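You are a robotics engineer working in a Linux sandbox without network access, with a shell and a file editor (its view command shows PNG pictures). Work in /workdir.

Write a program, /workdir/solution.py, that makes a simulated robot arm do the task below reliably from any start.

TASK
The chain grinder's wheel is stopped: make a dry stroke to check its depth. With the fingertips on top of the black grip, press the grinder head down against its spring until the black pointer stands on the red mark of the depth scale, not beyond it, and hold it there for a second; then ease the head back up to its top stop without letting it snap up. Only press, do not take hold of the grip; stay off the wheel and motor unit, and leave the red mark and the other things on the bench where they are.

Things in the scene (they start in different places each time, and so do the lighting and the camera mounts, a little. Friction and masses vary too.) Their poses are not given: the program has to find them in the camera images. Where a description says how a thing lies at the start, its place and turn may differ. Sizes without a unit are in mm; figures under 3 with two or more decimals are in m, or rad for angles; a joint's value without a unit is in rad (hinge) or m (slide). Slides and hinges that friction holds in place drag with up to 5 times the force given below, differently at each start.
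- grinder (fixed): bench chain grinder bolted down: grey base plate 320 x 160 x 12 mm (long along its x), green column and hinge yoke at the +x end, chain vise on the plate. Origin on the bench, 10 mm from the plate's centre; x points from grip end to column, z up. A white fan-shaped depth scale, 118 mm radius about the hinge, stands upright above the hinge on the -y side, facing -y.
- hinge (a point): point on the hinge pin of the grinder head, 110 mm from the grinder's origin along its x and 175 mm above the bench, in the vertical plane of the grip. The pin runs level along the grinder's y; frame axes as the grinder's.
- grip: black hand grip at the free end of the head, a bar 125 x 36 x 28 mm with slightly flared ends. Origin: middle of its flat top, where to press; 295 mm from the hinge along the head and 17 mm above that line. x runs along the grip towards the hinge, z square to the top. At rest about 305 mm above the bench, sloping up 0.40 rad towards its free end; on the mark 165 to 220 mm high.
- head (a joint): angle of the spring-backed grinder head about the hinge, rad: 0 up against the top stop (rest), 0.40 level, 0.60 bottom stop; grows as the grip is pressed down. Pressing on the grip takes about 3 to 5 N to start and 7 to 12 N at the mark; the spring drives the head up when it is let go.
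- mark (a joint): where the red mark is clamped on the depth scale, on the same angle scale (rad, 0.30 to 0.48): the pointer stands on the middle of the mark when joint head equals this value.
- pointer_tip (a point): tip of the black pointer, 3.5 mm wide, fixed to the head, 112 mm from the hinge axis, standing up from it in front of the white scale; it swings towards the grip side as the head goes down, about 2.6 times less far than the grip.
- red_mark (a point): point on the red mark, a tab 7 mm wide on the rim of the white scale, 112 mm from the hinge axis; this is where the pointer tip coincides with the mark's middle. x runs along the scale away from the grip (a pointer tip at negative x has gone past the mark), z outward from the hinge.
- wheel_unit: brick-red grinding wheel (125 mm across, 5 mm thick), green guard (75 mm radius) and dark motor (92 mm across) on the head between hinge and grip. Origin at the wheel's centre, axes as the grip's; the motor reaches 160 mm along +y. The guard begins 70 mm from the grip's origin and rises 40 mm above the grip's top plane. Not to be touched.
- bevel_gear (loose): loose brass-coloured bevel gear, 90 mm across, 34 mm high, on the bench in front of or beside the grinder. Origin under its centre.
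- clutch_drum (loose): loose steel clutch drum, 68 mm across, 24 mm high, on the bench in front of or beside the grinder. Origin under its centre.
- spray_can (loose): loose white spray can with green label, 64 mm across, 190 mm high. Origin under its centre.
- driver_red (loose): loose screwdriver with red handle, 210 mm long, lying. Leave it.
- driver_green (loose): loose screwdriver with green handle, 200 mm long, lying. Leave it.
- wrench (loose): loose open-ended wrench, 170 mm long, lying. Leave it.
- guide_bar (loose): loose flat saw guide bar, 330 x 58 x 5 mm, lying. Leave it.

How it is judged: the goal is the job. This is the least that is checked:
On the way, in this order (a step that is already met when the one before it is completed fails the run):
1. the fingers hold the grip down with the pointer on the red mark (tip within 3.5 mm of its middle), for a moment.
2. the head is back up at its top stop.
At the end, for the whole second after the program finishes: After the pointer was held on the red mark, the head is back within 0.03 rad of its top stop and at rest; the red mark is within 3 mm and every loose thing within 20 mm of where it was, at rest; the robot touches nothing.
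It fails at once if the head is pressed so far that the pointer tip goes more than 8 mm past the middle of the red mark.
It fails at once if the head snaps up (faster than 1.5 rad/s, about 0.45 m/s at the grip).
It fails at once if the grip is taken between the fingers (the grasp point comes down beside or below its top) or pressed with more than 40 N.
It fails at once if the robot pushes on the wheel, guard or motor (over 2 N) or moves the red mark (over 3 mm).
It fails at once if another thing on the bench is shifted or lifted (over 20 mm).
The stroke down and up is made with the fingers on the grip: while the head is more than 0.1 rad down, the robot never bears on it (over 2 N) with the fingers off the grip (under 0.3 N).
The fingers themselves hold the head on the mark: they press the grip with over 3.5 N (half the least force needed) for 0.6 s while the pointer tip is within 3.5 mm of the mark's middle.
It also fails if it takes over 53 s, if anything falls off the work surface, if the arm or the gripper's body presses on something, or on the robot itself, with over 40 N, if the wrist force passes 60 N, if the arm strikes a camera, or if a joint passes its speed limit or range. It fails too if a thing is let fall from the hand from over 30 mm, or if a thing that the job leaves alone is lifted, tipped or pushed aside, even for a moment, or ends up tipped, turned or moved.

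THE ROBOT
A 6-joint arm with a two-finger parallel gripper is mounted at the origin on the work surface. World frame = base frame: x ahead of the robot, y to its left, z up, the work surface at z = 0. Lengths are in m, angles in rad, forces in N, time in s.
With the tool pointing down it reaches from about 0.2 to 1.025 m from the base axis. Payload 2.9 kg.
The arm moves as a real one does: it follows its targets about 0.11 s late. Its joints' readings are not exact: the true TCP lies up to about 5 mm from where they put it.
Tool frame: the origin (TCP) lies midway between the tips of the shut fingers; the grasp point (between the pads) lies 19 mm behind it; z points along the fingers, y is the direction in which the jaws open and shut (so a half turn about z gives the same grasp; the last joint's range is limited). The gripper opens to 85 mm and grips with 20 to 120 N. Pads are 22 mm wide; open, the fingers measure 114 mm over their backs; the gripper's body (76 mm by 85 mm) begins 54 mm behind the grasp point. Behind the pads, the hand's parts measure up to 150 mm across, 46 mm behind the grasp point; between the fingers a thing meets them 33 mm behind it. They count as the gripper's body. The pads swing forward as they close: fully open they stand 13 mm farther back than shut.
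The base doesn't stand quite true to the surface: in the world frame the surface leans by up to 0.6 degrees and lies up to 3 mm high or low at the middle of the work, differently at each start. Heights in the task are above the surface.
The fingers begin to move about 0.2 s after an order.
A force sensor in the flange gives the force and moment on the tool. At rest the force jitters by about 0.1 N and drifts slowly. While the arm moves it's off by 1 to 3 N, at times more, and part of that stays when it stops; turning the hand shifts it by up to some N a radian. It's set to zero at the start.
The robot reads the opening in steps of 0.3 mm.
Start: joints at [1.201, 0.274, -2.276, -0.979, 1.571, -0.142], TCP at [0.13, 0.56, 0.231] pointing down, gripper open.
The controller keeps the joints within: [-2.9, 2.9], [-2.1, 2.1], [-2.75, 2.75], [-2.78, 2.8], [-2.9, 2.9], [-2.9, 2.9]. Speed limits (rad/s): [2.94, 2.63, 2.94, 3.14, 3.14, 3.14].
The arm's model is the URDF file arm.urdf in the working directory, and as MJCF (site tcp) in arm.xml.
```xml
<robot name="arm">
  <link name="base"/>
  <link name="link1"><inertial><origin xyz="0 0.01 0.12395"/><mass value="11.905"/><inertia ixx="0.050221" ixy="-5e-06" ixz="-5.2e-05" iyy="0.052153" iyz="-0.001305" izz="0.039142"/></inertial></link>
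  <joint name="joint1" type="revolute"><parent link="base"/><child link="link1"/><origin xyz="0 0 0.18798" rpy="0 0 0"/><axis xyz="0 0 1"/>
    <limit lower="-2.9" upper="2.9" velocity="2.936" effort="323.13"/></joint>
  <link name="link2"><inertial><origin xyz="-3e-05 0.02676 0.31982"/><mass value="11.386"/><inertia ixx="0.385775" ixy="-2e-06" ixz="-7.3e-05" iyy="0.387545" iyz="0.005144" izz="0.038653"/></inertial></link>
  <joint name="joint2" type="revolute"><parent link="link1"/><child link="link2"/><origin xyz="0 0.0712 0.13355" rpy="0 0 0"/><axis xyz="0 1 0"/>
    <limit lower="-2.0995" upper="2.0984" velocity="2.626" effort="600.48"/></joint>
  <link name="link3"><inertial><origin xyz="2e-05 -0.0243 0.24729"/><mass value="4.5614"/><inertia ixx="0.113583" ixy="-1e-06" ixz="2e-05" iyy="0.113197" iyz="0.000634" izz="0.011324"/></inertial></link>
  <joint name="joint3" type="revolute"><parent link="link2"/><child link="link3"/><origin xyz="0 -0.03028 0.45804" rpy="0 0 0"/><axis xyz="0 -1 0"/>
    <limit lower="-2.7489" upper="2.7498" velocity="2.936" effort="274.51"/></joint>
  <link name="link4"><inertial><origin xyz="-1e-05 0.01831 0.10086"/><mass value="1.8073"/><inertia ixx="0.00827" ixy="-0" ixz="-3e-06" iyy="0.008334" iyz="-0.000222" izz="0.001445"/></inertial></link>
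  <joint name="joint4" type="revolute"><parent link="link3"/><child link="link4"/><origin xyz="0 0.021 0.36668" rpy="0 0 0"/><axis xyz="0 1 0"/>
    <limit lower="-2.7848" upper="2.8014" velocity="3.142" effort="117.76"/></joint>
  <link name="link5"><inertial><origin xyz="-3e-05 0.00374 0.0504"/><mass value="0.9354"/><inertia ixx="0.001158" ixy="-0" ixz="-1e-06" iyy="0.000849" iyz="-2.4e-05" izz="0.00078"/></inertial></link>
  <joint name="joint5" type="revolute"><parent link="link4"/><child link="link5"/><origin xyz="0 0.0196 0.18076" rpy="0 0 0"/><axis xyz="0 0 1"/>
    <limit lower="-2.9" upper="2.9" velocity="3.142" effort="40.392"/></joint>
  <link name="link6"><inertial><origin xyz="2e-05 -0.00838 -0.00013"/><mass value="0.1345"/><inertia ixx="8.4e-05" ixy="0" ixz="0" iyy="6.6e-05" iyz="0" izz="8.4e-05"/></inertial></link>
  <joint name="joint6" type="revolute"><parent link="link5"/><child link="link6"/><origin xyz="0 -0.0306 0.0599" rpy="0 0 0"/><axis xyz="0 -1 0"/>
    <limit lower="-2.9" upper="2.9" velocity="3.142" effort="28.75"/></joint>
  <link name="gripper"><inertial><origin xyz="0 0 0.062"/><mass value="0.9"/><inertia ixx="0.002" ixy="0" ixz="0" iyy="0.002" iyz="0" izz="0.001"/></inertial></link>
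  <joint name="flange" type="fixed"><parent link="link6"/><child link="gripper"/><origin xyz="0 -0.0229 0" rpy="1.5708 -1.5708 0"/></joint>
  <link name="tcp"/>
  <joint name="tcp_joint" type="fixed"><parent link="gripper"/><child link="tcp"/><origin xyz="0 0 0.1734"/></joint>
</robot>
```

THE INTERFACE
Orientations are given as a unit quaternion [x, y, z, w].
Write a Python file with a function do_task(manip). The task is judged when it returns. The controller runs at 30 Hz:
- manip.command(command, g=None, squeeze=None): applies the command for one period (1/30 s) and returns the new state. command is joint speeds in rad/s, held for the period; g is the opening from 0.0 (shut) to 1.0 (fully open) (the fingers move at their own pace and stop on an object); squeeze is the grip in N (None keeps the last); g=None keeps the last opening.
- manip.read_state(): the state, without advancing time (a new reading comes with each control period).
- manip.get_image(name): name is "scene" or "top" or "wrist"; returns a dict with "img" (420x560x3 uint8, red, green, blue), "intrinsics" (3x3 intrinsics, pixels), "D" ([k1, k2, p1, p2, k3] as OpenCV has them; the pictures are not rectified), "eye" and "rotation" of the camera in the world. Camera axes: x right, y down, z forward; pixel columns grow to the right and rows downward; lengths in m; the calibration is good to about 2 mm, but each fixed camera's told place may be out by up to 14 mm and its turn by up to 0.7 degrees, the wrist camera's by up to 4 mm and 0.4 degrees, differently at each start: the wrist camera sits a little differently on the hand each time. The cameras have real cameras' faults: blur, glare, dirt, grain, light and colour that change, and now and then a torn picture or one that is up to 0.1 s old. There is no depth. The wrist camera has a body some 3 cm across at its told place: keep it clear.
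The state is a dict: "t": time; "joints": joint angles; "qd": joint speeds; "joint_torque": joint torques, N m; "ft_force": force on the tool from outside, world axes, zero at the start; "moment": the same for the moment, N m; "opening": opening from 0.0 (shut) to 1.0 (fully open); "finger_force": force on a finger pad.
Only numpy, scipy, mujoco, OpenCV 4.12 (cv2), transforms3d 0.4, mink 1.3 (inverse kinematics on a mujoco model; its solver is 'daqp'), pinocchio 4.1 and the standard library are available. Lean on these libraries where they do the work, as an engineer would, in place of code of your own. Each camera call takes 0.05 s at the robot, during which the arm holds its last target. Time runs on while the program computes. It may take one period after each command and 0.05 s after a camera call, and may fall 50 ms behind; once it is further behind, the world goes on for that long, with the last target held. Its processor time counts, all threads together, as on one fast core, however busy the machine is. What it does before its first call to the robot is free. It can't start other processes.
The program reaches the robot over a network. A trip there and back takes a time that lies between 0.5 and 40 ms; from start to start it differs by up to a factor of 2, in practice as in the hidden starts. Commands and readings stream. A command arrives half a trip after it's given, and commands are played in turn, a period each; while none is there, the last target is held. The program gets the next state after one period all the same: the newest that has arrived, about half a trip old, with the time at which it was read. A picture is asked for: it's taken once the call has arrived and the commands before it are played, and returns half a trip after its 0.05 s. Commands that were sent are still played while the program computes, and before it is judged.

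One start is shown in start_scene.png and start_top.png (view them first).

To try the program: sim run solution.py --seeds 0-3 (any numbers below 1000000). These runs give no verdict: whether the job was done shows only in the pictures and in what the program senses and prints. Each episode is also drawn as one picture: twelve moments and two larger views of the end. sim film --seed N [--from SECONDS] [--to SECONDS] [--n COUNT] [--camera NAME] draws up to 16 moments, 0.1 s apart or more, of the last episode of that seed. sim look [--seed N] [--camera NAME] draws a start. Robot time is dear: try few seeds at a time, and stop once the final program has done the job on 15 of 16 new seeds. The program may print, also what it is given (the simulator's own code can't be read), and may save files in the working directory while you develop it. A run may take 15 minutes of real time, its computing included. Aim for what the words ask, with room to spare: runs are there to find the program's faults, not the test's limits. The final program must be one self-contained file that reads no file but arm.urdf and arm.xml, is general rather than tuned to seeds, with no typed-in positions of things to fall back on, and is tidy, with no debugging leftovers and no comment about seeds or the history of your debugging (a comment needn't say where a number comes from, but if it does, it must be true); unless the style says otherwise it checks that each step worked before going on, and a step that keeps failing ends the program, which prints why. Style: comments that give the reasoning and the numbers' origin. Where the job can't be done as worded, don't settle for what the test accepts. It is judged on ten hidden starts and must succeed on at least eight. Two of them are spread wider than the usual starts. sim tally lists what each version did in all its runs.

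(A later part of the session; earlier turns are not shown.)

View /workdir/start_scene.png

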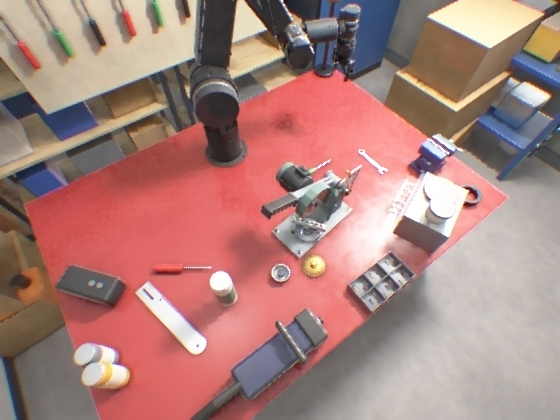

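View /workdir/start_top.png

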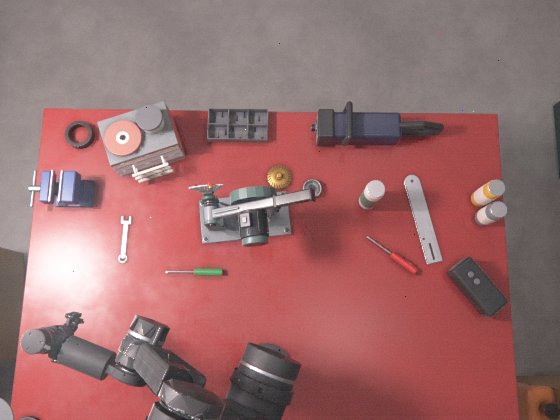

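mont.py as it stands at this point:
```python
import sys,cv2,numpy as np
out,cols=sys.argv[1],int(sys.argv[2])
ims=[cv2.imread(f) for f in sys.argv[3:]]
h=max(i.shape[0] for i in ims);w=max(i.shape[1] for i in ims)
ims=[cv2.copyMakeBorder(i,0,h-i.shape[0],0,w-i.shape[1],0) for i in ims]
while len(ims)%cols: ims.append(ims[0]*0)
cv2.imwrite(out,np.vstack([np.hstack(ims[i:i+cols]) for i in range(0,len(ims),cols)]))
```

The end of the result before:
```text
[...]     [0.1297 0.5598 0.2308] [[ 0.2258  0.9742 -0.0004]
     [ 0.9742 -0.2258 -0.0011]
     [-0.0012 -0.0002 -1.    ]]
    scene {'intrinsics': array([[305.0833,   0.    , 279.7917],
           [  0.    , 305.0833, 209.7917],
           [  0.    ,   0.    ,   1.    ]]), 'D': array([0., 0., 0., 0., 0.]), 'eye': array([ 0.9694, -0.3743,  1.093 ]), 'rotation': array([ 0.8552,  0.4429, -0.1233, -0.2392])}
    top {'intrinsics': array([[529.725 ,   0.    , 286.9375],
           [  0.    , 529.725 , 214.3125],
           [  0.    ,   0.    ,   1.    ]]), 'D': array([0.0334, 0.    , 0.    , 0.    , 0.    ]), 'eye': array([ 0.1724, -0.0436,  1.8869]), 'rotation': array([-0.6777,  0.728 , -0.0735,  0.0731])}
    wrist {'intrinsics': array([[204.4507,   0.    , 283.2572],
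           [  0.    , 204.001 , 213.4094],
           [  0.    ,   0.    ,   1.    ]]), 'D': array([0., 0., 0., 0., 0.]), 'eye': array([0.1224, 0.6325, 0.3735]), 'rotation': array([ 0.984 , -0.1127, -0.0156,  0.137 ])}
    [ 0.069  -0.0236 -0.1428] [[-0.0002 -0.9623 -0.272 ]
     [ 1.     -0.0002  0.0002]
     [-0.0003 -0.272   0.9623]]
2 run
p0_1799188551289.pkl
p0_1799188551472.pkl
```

```bash
cd /workdir; cat > dev.py <<'E'
import numpy as np, cv2, pickle, glob
from scipy.spatial.transform import Rotation as Ro
np.set_printoptions(precision=4,suppress=True,linewidth=150)
def proj(im,P):
    R=Ro.from_quat(im['rotation']).as_matrix()
    c=(np.asarray(P,float).reshape(-1,3)-im['eye'])@R
    n=c[:,:2]/c[:,2:];n=n*(1+im['D'][0]*(n**2).sum(1,keepdims=True))
    K=im['intrinsics'];return n*[K[0,0],K[1,1]]+K[:2,2]
def ray(im,uv):
    n=cv2.undistortPoints(np.array(uv,float).reshape(1,1,2),im['intrinsics'],im['D']).ravel()
    d=Ro.from_quat(im['rotation']).apply([*n,1]);return d/np.linalg.norm(d)
def onz(im,uv,z):
    d=ray(im,uv);return im['eye']+d*(z-im['eye'][2])/d[2]
E
python3 -c "
from dev import *
fs=sorted(glob.glob('data/p0*'))
T=[]
for f in fs:
    o=pickle.load(open(f,'rb'))
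    X,Y=np.meshgrid(np.linspace(.85,.25,600),np.linspace(.4,-.3,700),indexing='ij')
    row=[]
    for n in ['top','scene']:
        uv=proj(o[n],np.stack([X,Y,X*0+.012],-1)).reshape(600,700,2).astype('f4')
        row.append(cv2.remap(o[n]['img'],uv,None,cv2.INTER_CUBIC))
    T.append(np.hstack(row))
cv2.imwrite('m1.png',np.vstack(T)[...,::-1])
"
```

View /workdir/m1.png

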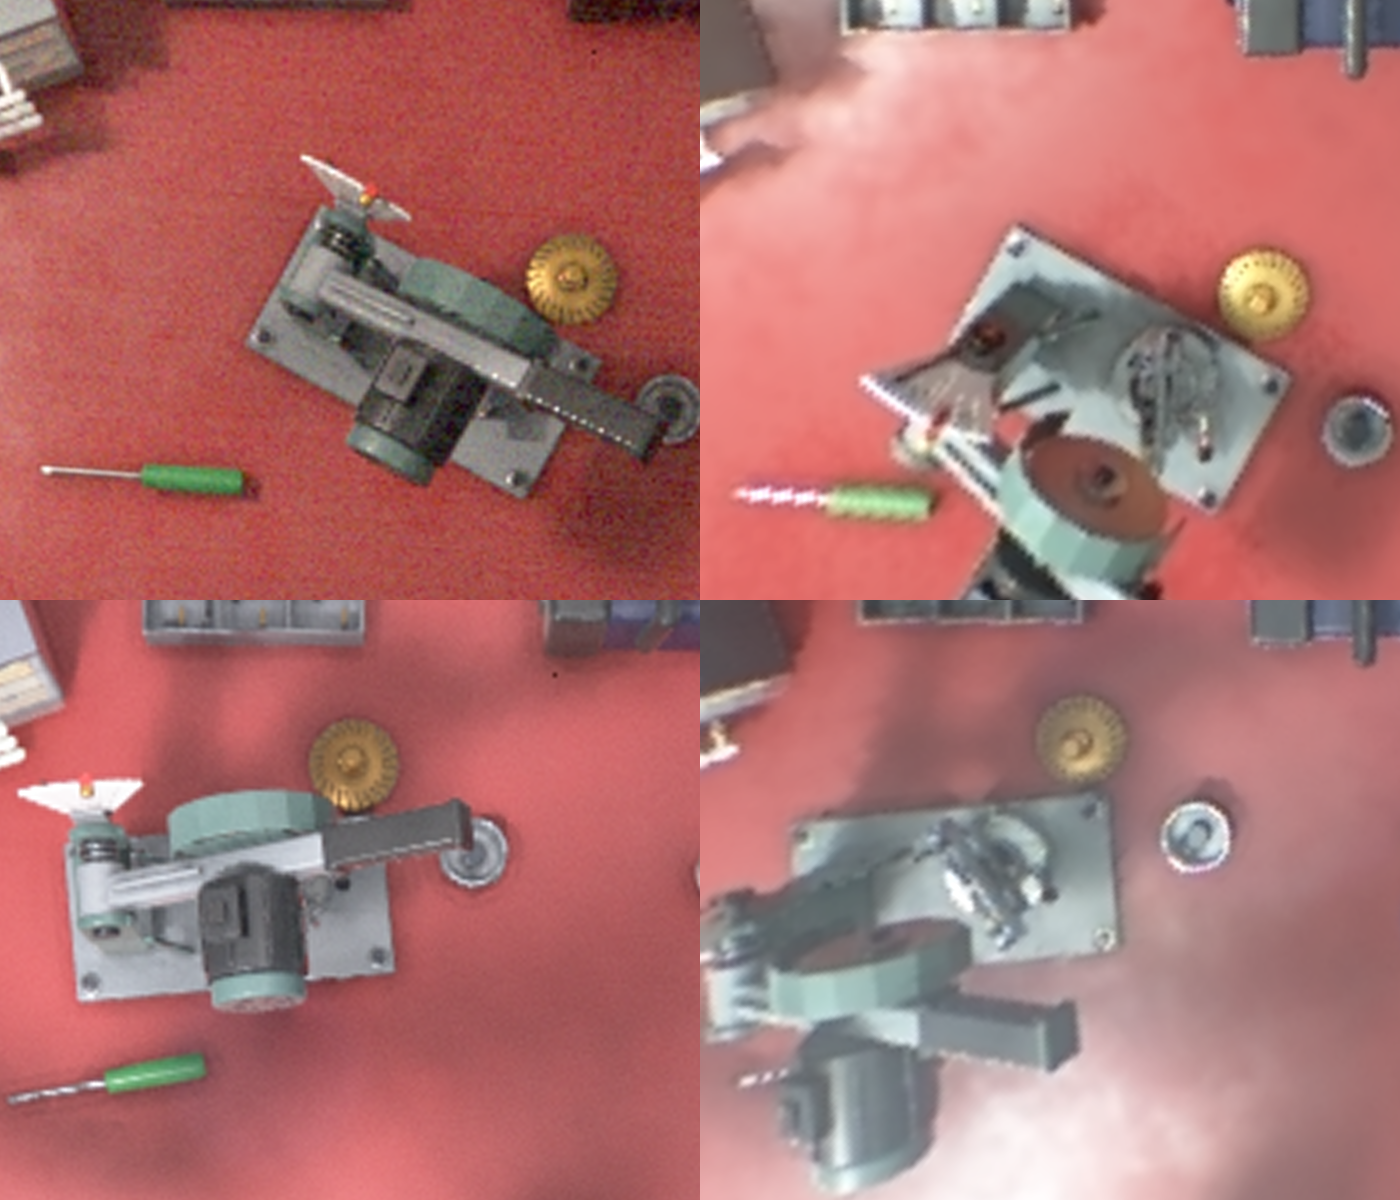

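```bash
cd /workdir; cat > arm_dev.py <<'E'
import numpy as np, mujoco, mink
from scipy.spatial.transform import Rotation, Slerp
DT=1/30
class Arm:
    def __init__(s,manip,q=None):
        s.manip=manip
        s.model=mujoco.MjModel.from_xml_path('arm.xml');s.cfg=mink.Configuration(s.model)
        s.task=mink.FrameTask('tcp','site',1.0,0.3,lm_damping=1e-3);s.lim=[mink.ConfigurationLimit(s.model)]
        if manip: s.state=manip.read_state();q=s.state['joints']
        s.q=np.array(q,float)
    def fk(s,q):
        s.cfg.update(q);T=s.cfg.get_transform_frame_to_world('tcp','site');return T.translation().copy(),T.rotation().as_matrix()
    def ik(s,p,R,q):
        s.cfg.update(q);s.task.set_target(mink.SE3.from_rotation_and_translation(mink.SO3.from_matrix(R),np.array(p,float)))
        for _ in range(60):
            if np.linalg.norm(s.task.compute_error(s.cfg))<2e-5: return s.cfg.q.copy()
            s.cfg.integrate_inplace(mink.solve_ik(s.cfg,[s.task],1.0,'daqp',1e-6,limits=s.lim),1.0)
        raise RuntimeError('ik')
    def step(s,q,g=None):
        s.state=s.manip.command((q-s.q)/DT,g);s.q=q.copy()
    def wait(s,t,g=None):
        for _ in range(round(t/DT)): s.step(s.q,g)
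    def path(s,p,R):
        p0,R0=s.fk(s.q);sl=Slerp([0,1],Rotation.from_matrix([R0,R]));Q=[s.q]
        for u in np.linspace(0,1,21)[1:]: Q.append(s.ik(p0+(p-p0)*u,sl(u).as_matrix(),Q[-1]))
        return np.array(Q),np.linalg.norm(p-p0)
    def move(s,p,R,v=0.45):
        from scipy.interpolate import CubicSpline
        Q,L=s.path(np.array(p),R)
        T=max(0.5,1.875*L/v,1.875*np.abs(np.diff(Q,axis=0)).max()*20/1.5)
        if not s.manip: s.q=Q[-1];print(T,s.q,p);return
        sp=CubicSpline(np.linspace(0,1,21),Q)
        for u in np.linspace(0,1,int(T/DT)+2)[1:]: s.step(sp(u**3*(10-15*u+6*u*u)))
E
cat > probe1.py <<'E'
import sys;sys.path.insert(0,'/workdir')
exec(open('/workdir/arm_dev.py').read())
import pickle,time
np.set_printoptions(precision=4,suppress=True)
CP=np.array([0.069,-0.0236,-0.1428])
def do_task(manip):
    a=Arm(manip,[1.201, 0.274, -2.276, -0.979, 1.571, -0.142])
    G=Rotation.from_euler('z',95,degrees=True).as_matrix();O=np.array([.545,.17,0])
    out=[]
    def snap(n='wrist'):
        if not manip: return
        a.wait(.45);im=manip.get_image(n);im['name']=n;im['q']=a.state['joints'];out.append(im);print(a.state['t'],a.q-a.state['joints'],a.state['ft_force'])
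    def view(c,tilt,spin=0):
        R=G@Rotation.from_euler('XZ',[tilt,spin],degrees=True).as_matrix()@np.array([[0,1,0],[1,0,0],[0,0,-1.]])
        a.move(O+G@np.array(c)-R@CP,R);snap()
    snap('top');snap('scene')
    p,R=a.fk(a.q);a.move(p+[0,0,.22],R)
    if manip: a.wait(.1,0.)
    view([-.0,-.02,.58],0,-90)
    view([-.16,-.0,.52],0,-90)
    view([-.16,-.10,.50],20,-90)
    view([-.05,-.2,.48],35,-90)
    view([.11,-.2,.42],45,-90)
    view([.11,-.24,.34],65,-90)
    view([.13,-.20,.36],45,-90)
    view([.03,-.24,.36],55,-90)
    view([.2,-.2,.42],45,-90)
    view([.1,-.0,.52],0,-90)
    view([-.1,.1,.54],-15,-90)
    if manip: pickle.dump(out,open('data/p1.pkl','wb'))
if __name__=='__main__': do_task(None)
E
python3 probe1.py; python3 -c "
from dev import *
o=pickle.load(open(sorted(glob.glob('data/p0*'))[1],'rb'))
def tri(a,b):
    A=0;B=0
    for im,uv in((o['top'],a),(o['scene'],b)):
        d=ray(im,uv);M=np.eye(3)-np.outer(d,d);A=A+M;B=B+M@im['eye']
    return np.linalg.solve(A,B)
print(tri((150,126),(437,206)),tri((122,146),(438,187)))
"
```

```text
0.9466671313052871 [ 1.201  -0.0527 -1.902  -0.2783  1.571  -0.142 ] [0.1296 0.5601 0.4512]
2.710850958002412 [ 0.0395  0.0206 -1.8703 -0.3201  1.5708 -1.6186] [0.5944 0.1051 0.4372]
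0.7168644369905849 [-0.2333  0.0493 -2.0188 -0.4973  1.5708 -1.8914] [ 0.5885 -0.0561  0.3772]
0.6819261351740896 [-0.1768  0.2987 -1.5727  0.0373  1.4814 -1.8196] [ 0.638  -0.0517  0.3577]
0.8266505122688063 [-0.0082  0.5988 -1.0455  0.5352  1.5161 -1.6491] [0.6923 0.0634 0.3495]
0.7008757901236004 [ 0.184   0.7418 -0.9018  0.7102  1.6392 -1.5023] [0.6567 0.2209 0.3023]
[0.8368 0.4256 0.1621] [0.7799 0.5297 0.1319]
Traceback (most recent call last):
  File "/workdir/probe1.py", line 31, in <module>
    if __name__=='__main__': do_task(None)
                             ~~~~~~~^^^^^^
  File "/workdir/probe1.py", line 24, in do_task
    view([.11,-.24,.34],65,-90)
    ~~~~^^^^^^^^^^^^^^^^^^^^^^^
  File "/workdir/probe1.py", line 15, in view
    a.move(O+G@np.array(c)-R@CP,R);snap()
    ~~~~~~^^^^^^^^^^^^^^^^^^^^^^^^
  File "<string>", line 29, in move
  File "<string>", line 25, in path
  File "<string>", line 18, in ik
RuntimeError: ik
```

```bash
cd /workdir; sed -i 's/view(\[.11,-.24,.34\],65,-90)/view([.11,-.22,.31],50,-90)/; s/view(\[.2,-.2,.42\],45,-90)/view([.2,-.17,.40],30,-90)/' probe1.py; python3 probe1.py && sim run probe1.py --seeds 1 && python3 -c "
from dev import *
o=pickle.load(open('data/p1.pkl','rb'))
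for i,im in enumerate(o): cv2.imwrite('data/v%02d.png'%i,im['img'][...,::-1])
" && python3 mont.py m1.png 3 data/v{02..12}.png
```

View /workdir/m1.png

```text
0.9466671313052871 [ 1.201  -0.0527 -1.902  -0.2783  1.571  -0.142 ] [0.1296 0.5601 0.4512]
2.710850958002412 [ 0.0395  0.0206 -1.8703 -0.3201  1.5708 -1.6186] [0.5944 0.1051 0.4372]
0.7168644369905849 [-0.2333  0.0493 -2.0188 -0.4973  1.5708 -1.8914] [ 0.5885 -0.0561  0.3772]
0.6819261351740896 [-0.1768  0.2987 -1.5727  0.0373  1.4814 -1.8196] [ 0.638  -0.0517  0.3577]
0.8266505122688063 [-0.0082  0.5988 -1.0455  0.5352  1.5161 -1.6491] [0.6923 0.0634 0.3495]
0.7008757901236004 [ 0.184   0.7418 -0.9018  0.7102  1.6392 -1.5023] [0.6567 0.2209 0.3023]
0.5 [ 0.1814  0.8898 -0.9006  0.6508  1.6429 -1.5102] [0.6667 0.2218 0.2001]
0.5 [ 0.2075  0.7747 -1.0063  0.5716  1.6557 -1.4856] [0.655  0.2409 0.2423]
0.6796632584477075 [ 0.0888  0.9614 -0.6031  0.9663  1.572  -1.5699] [0.6844 0.1431 0.2588]
1.2609721335669344 [ 0.2985  0.6239 -1.2629  0.1979  1.6758 -1.3872] [0.6522 0.3109 0.2645]
1.197343632739628 [ 0.2083  0.0706 -1.9957 -0.4955  1.5708 -1.4497] [0.5658 0.2029 0.3772]
0.8842324350943476 [-0.1928 -0.1832 -2.3459 -0.8439  1.6424 -1.8418] [ 0.5196 -0.0019  0.4082]
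seed 1: ran (19.96 s)
  peaks (forces smoothed over 0.04 s; joint_speed as a share of its limit): {'wrist_N': 2.59, 'joint_speed': 0.43}
  printed:
    0.4667 [-0.  0.  0.  0.  0.  0.] [-0.0084  0.1688  0.1721]
    0.9833 [ 0.  0.  0. -0.  0.  0.] [-0.1079  0.0809 -0.0489]
    5.3 [-0.0006  0.0015 -0.0003  0.0002 -0.      0.    ] [0.5434 0.8502 0.2713]
    6.55 [ 0.0014 -0.001  -0.0013  0.0003 -0.      0.    ] [0.9284 1.2713 0.2795]
    7.7667 [-0.0003 -0.0022  0.0025  0.0014 -0.0005  0.0014] [ 1.6624  0.9176 -0.6025]
    9.1167 [-0.0009  0.005  -0.0019  0.0005  0.0011  0.    ] [ 1.5928  0.6257 -1.4069]
    10.3667 [-0.0013 -0.0033  0.0011  0.0003  0.     -0.0001] [ 1.9326  0.4476 -2.5217]
    11.4167 [ 0.0001  0.0003 -0.0002 -0.0002 -0.     -0.0011] [ 1.8915  0.974  -2.8668]
    12.475 [ 0.0006  0.0045 -0.0017  0.0003 -0.      0.0007] [ 1.6335  0.7502 -2.263 ]
    13.6917 [-0.0017 -0.004   0.0018  0.0012 -0.0011 -0.0012] [ 2.1065  1.123  -3.603 ]
    15.475 [ 0.0007  0.0018 -0.0016 -0.0001  0.0007  0.0008] [ 1.8442  0.2801 -1.4351]
    17.1917 [-0.0003  0.0001  0.0001  0.0003 -0.0007 -0.0008] [ 0.6062  1.4868 -0.3018]
    18.6083 [ 0.0017  0.0006 -0.0008  0.0003  0.0009 -0.    ] [0.1185 0.9499 0.4785]
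seed 1 drawn, picture: /workdir/pics/film_3_1.png
1 run
```

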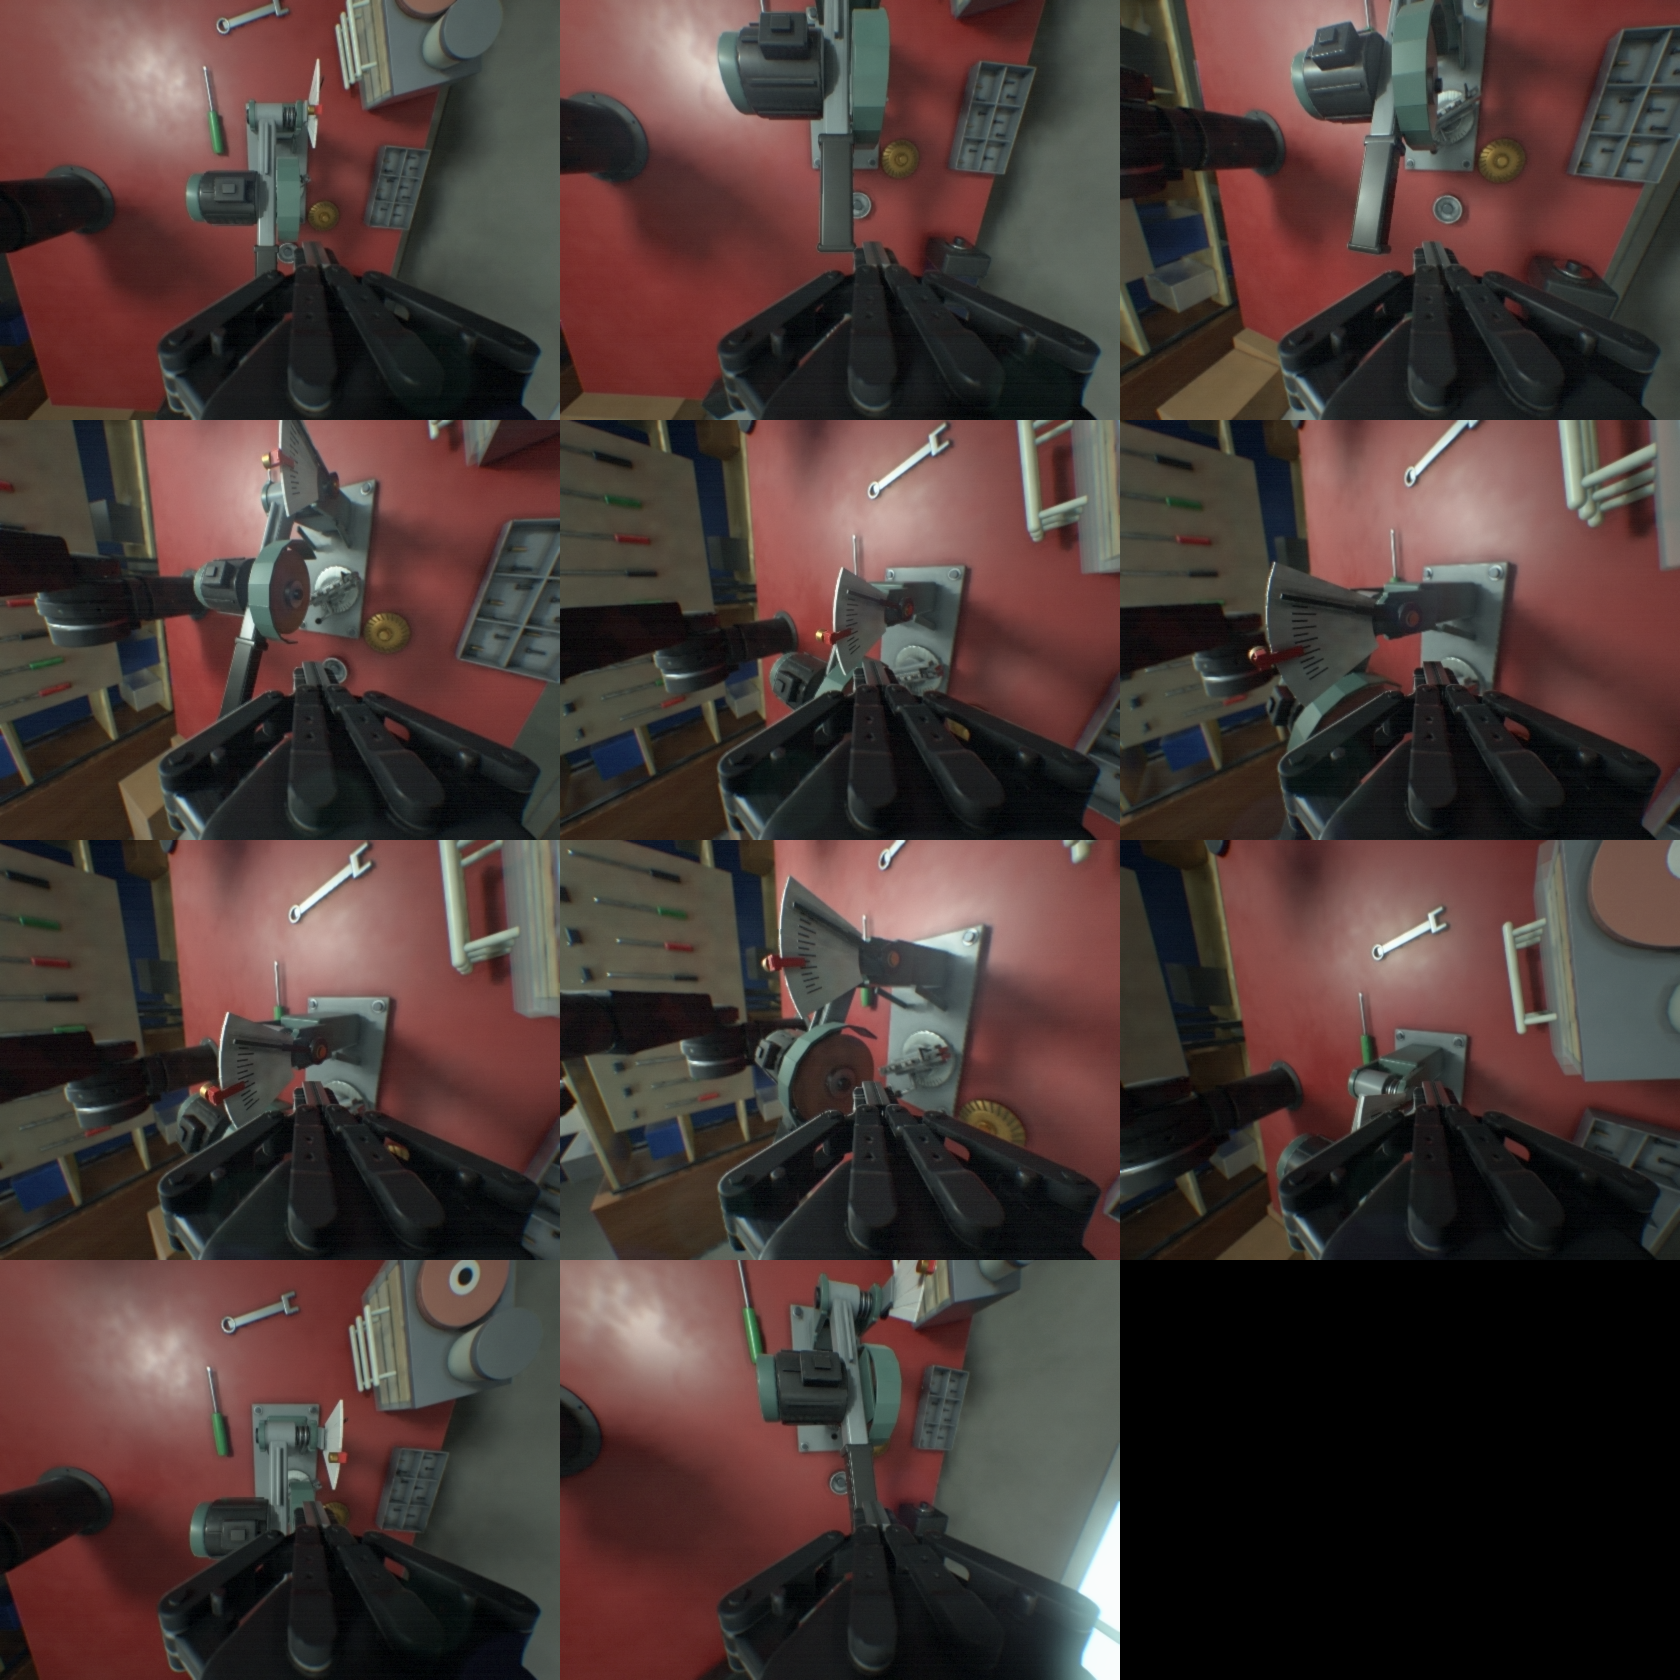

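```bash
cd /workdir; cat >> dev.py <<'E'
def zoom(img,x0,y0,w,h,k,gamma=.7,grid=True):
    c=cv2.resize(img[y0:y0+h,x0:x0+w],None,fx=k,fy=k,interpolation=cv2.INTER_CUBIC)
    c=np.ascontiguousarray((255*(c/255.)**gamma).astype('u1')[...,::-1])
    if grid:
        for x in range(-(-x0//20)*20,x0+w,20): X=int((x-x0+.5)*k);cv2.line(c,(X,0),(X,8),(0,255,255));cv2.putText(c,str(x),(X-12,20),0,.4,(0,255,255))
        for y in range(-(-y0//20)*20,y0+h,20): Y=int((y-y0+.5)*k);cv2.line(c,(0,Y),(8,Y),(0,255,255));cv2.putText(c,str(y),(10,Y+4),0,.4,(0,255,255))
    return c
E
python3 -c "
from dev import *
o=pickle.load(open('data/p1.pkl','rb'))
cv2.imwrite('m1.png',np.vstack([np.hstack([zoom(o[9]['img'],190,25,170,170,5),zoom(o[7]['img'],120,130,170,170,5)]),np.hstack([zoom(o[3]['img'],200,100,170,170,5),zoom(o[11]['img'],210,110,170,170,5)])]))
"
```

View /workdir/m1.png

View /workdir/pics/film_3_1.png

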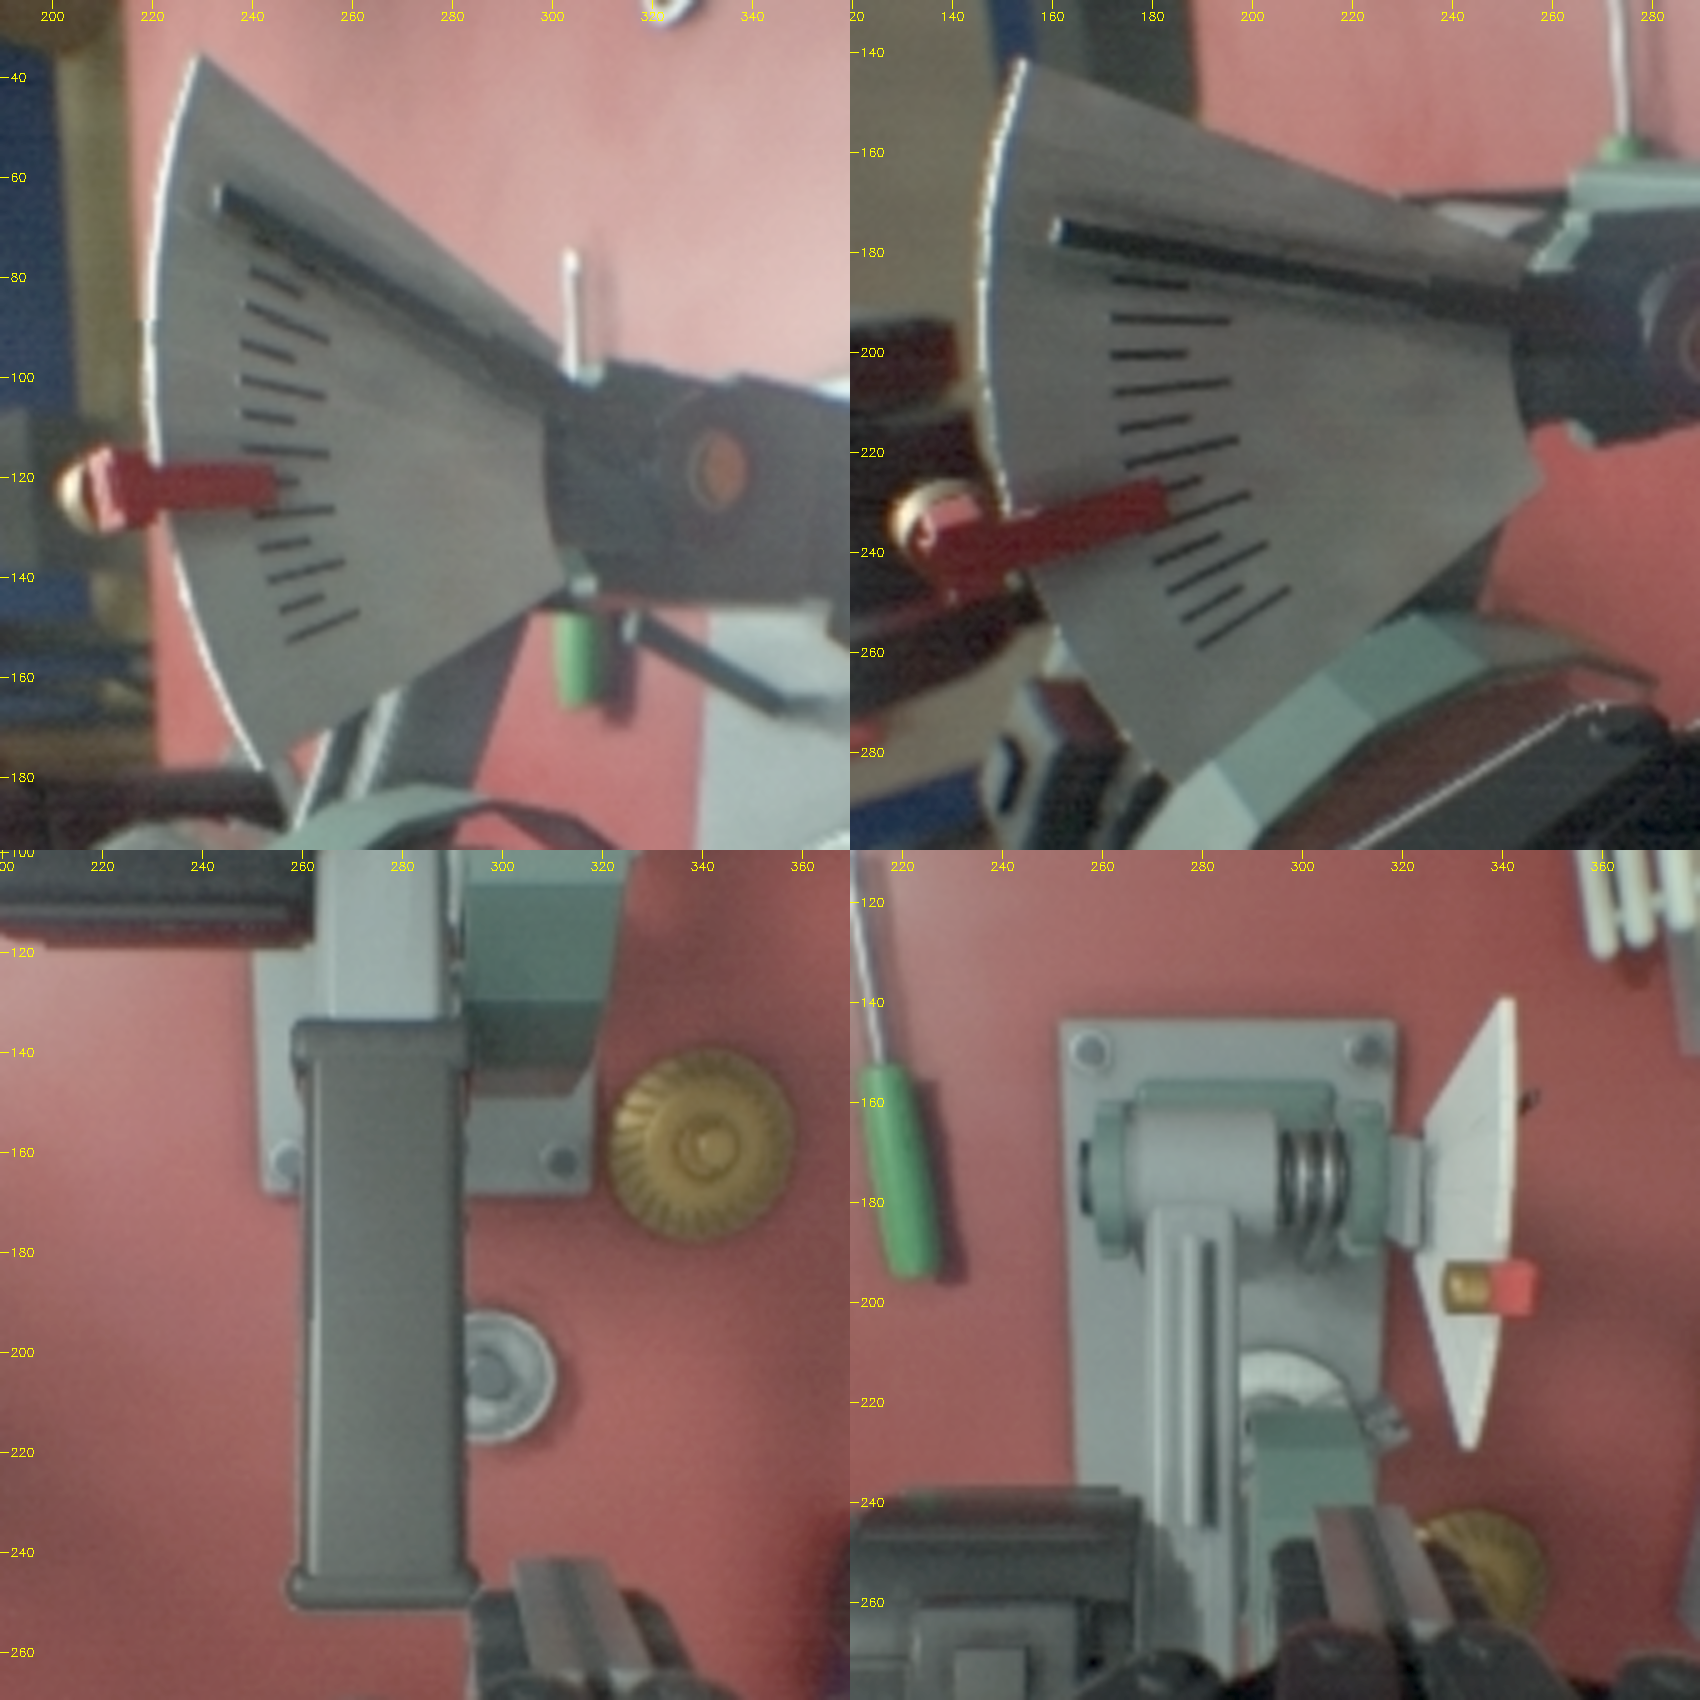

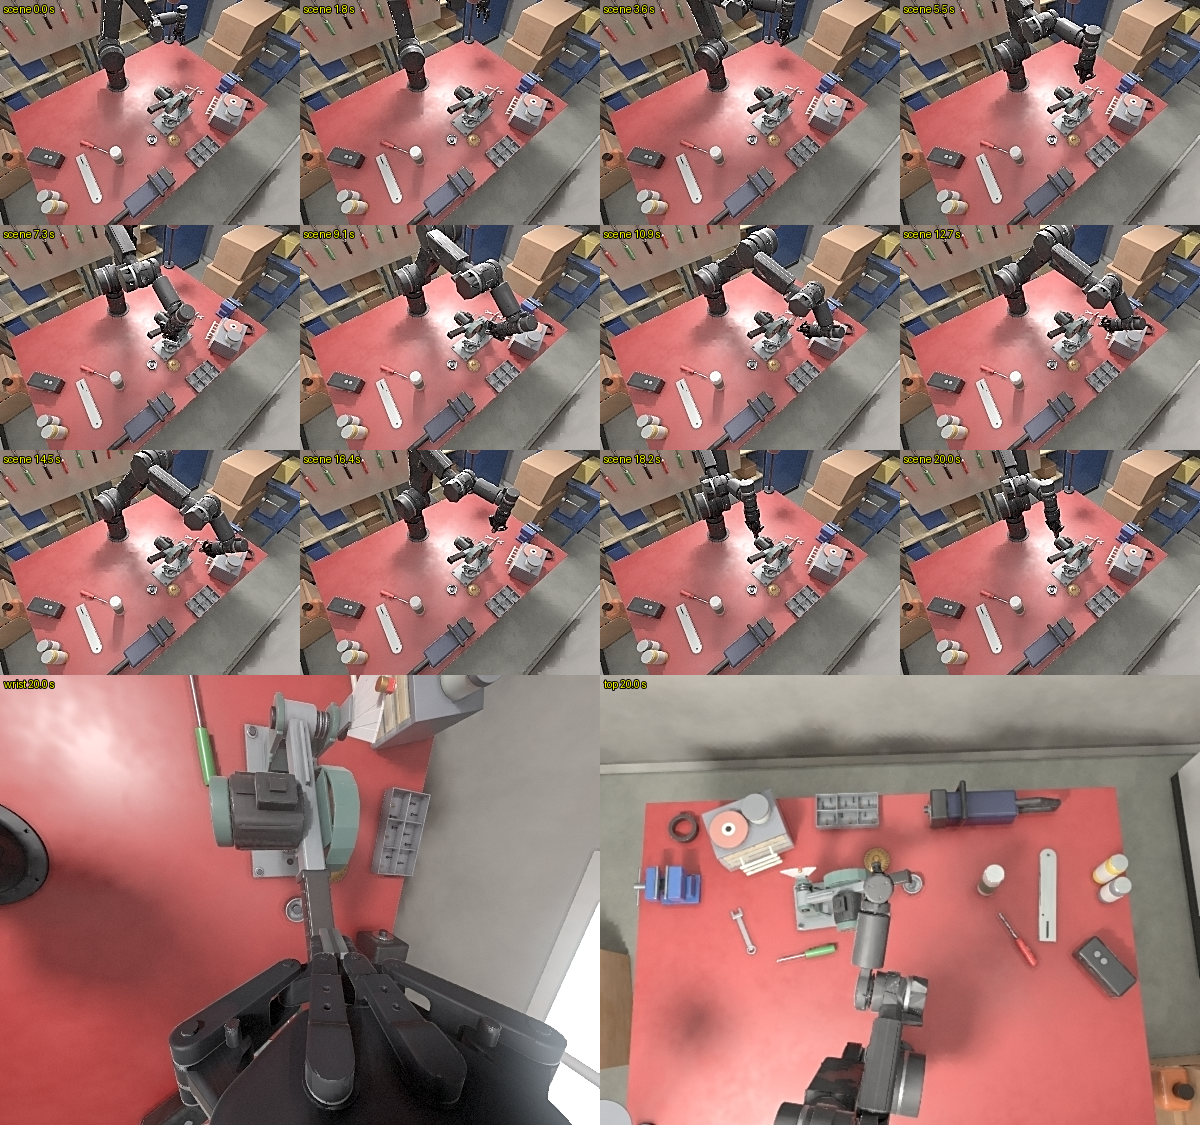

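```bash
cd /workdir; cat > geo.py <<'E'
from dev import *
o=pickle.load(open('data/p1.pkl','rb'))
G=Ro.from_euler('z',95,degrees=True).as_matrix();O=np.array([.545,.17,0])
org={9:(190,25,0,0),7:(120,130,850,0),3:(200,100,0,850),11:(210,110,850,850)}
def uv(v,p): a=org[v];return ((p[0]-a[2])/5+a[0]-.5,(p[1]-a[3])/5+a[1]-.5)
def tri(d):
    A=0;B=0
    for v,p in d.items():
        r=ray(o[v],uv(v,p));M=np.eye(3)-np.outer(r,r);A=A+M;B=B+M@o[v]['eye']
    P=np.linalg.solve(A,B);return P,[np.linalg.norm(proj(o[v],P)-uv(v,p)).round(1) for v,p in d.items()]
C=np.array([onz(o[v],uv(v,p),.012) for v,p in[(11,(1061,1020)),(11,(1396,1021)),(3,(263,1194)),(3,(590,1193))]]);print((C-O)@G)
for n,d in dict(cp={9:(203,55),7:(1028,60),11:(1514,998)},cm={9:(268,772),11:(1475,1448)},t6o={9:(287,643),7:(1198,648)},t6i={9:(359,612),7:(1290,588)},t3o={9:(242,449),7:(1125,466)},t3i={9:(329,455),7:(1239,438)},t1o={9:(246,303),7:(1112,318)},t1i={9:(329,343),7:(1230,321)},ptr={9:(224,197),7:(1062,231),11:(1538,1098)},mk={9:(277,484),7:(1166,497)},fi={9:(568,582),7:(1543,483)}).items():
    P,e=tri(d);print(n,(P-O)@G,e)
def rect(im,y):
    X,Z=np.meshgrid(np.arange(.02,.2,.00025),np.arange(.33,.15,-.00025))
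    P=np.stack([X,X*0+y,Z],-1)@G.T+O
    return cv2.remap(im['img'],proj(im,P).reshape(*X.shape,2).astype('f4'),None,cv2.INTER_CUBIC)
cv2.imwrite('m1.png',np.hstack([rect(o[9],-.077),rect(o[7],-.077)])[...,::-1]*1.6)
E
python3 geo.py
```

View /workdir/m1.png

```text
[[ 0.1285  0.0741  0.012 ]
 [ 0.128  -0.0837  0.012 ]
 [-0.1903  0.0749  0.012 ]
 [-0.1901 -0.0841  0.012 ]]
cp [ 0.1185 -0.0647  0.284 ] [np.float64(1.0), np.float64(1.1), np.float64(0.7)]
cm [ 0.0114 -0.0643  0.2788] [np.float64(0.4), np.float64(0.3)]
t6o [ 0.0338 -0.0657  0.2747] [np.float64(0.1), np.float64(0.1)]
t6i [ 0.0394 -0.0657  0.26  ] [np.float64(0.1), np.float64(0.1)]
t3o [ 0.0646 -0.0658  0.281 ] [np.float64(0.2), np.float64(0.2)]
t3i [ 0.0655 -0.0654  0.2649] [np.float64(0.1), np.float64(0.1)]
t1o [ 0.0859 -0.0678  0.28  ] [np.float64(0.1), np.float64(0.1)]
t1i [ 0.0832 -0.0651  0.264 ] [np.float64(0.2), np.float64(0.2)]
ptr [ 0.0977 -0.0715  0.2846] [np.float64(1.0), np.float64(0.8), np.float64(0.9)]
mk [ 0.0595 -0.0683  0.2765] [np.float64(0.3), np.float64(0.4)]
fi [ 0.0465 -0.0669  0.2117] [np.float64(0.5), np.float64(0.6)]
[ WARN:0@0.633] global loadsave.cpp:1063 imwrite_ Unsupported depth image for selected encoder is fallbacked to CV_8U.
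```

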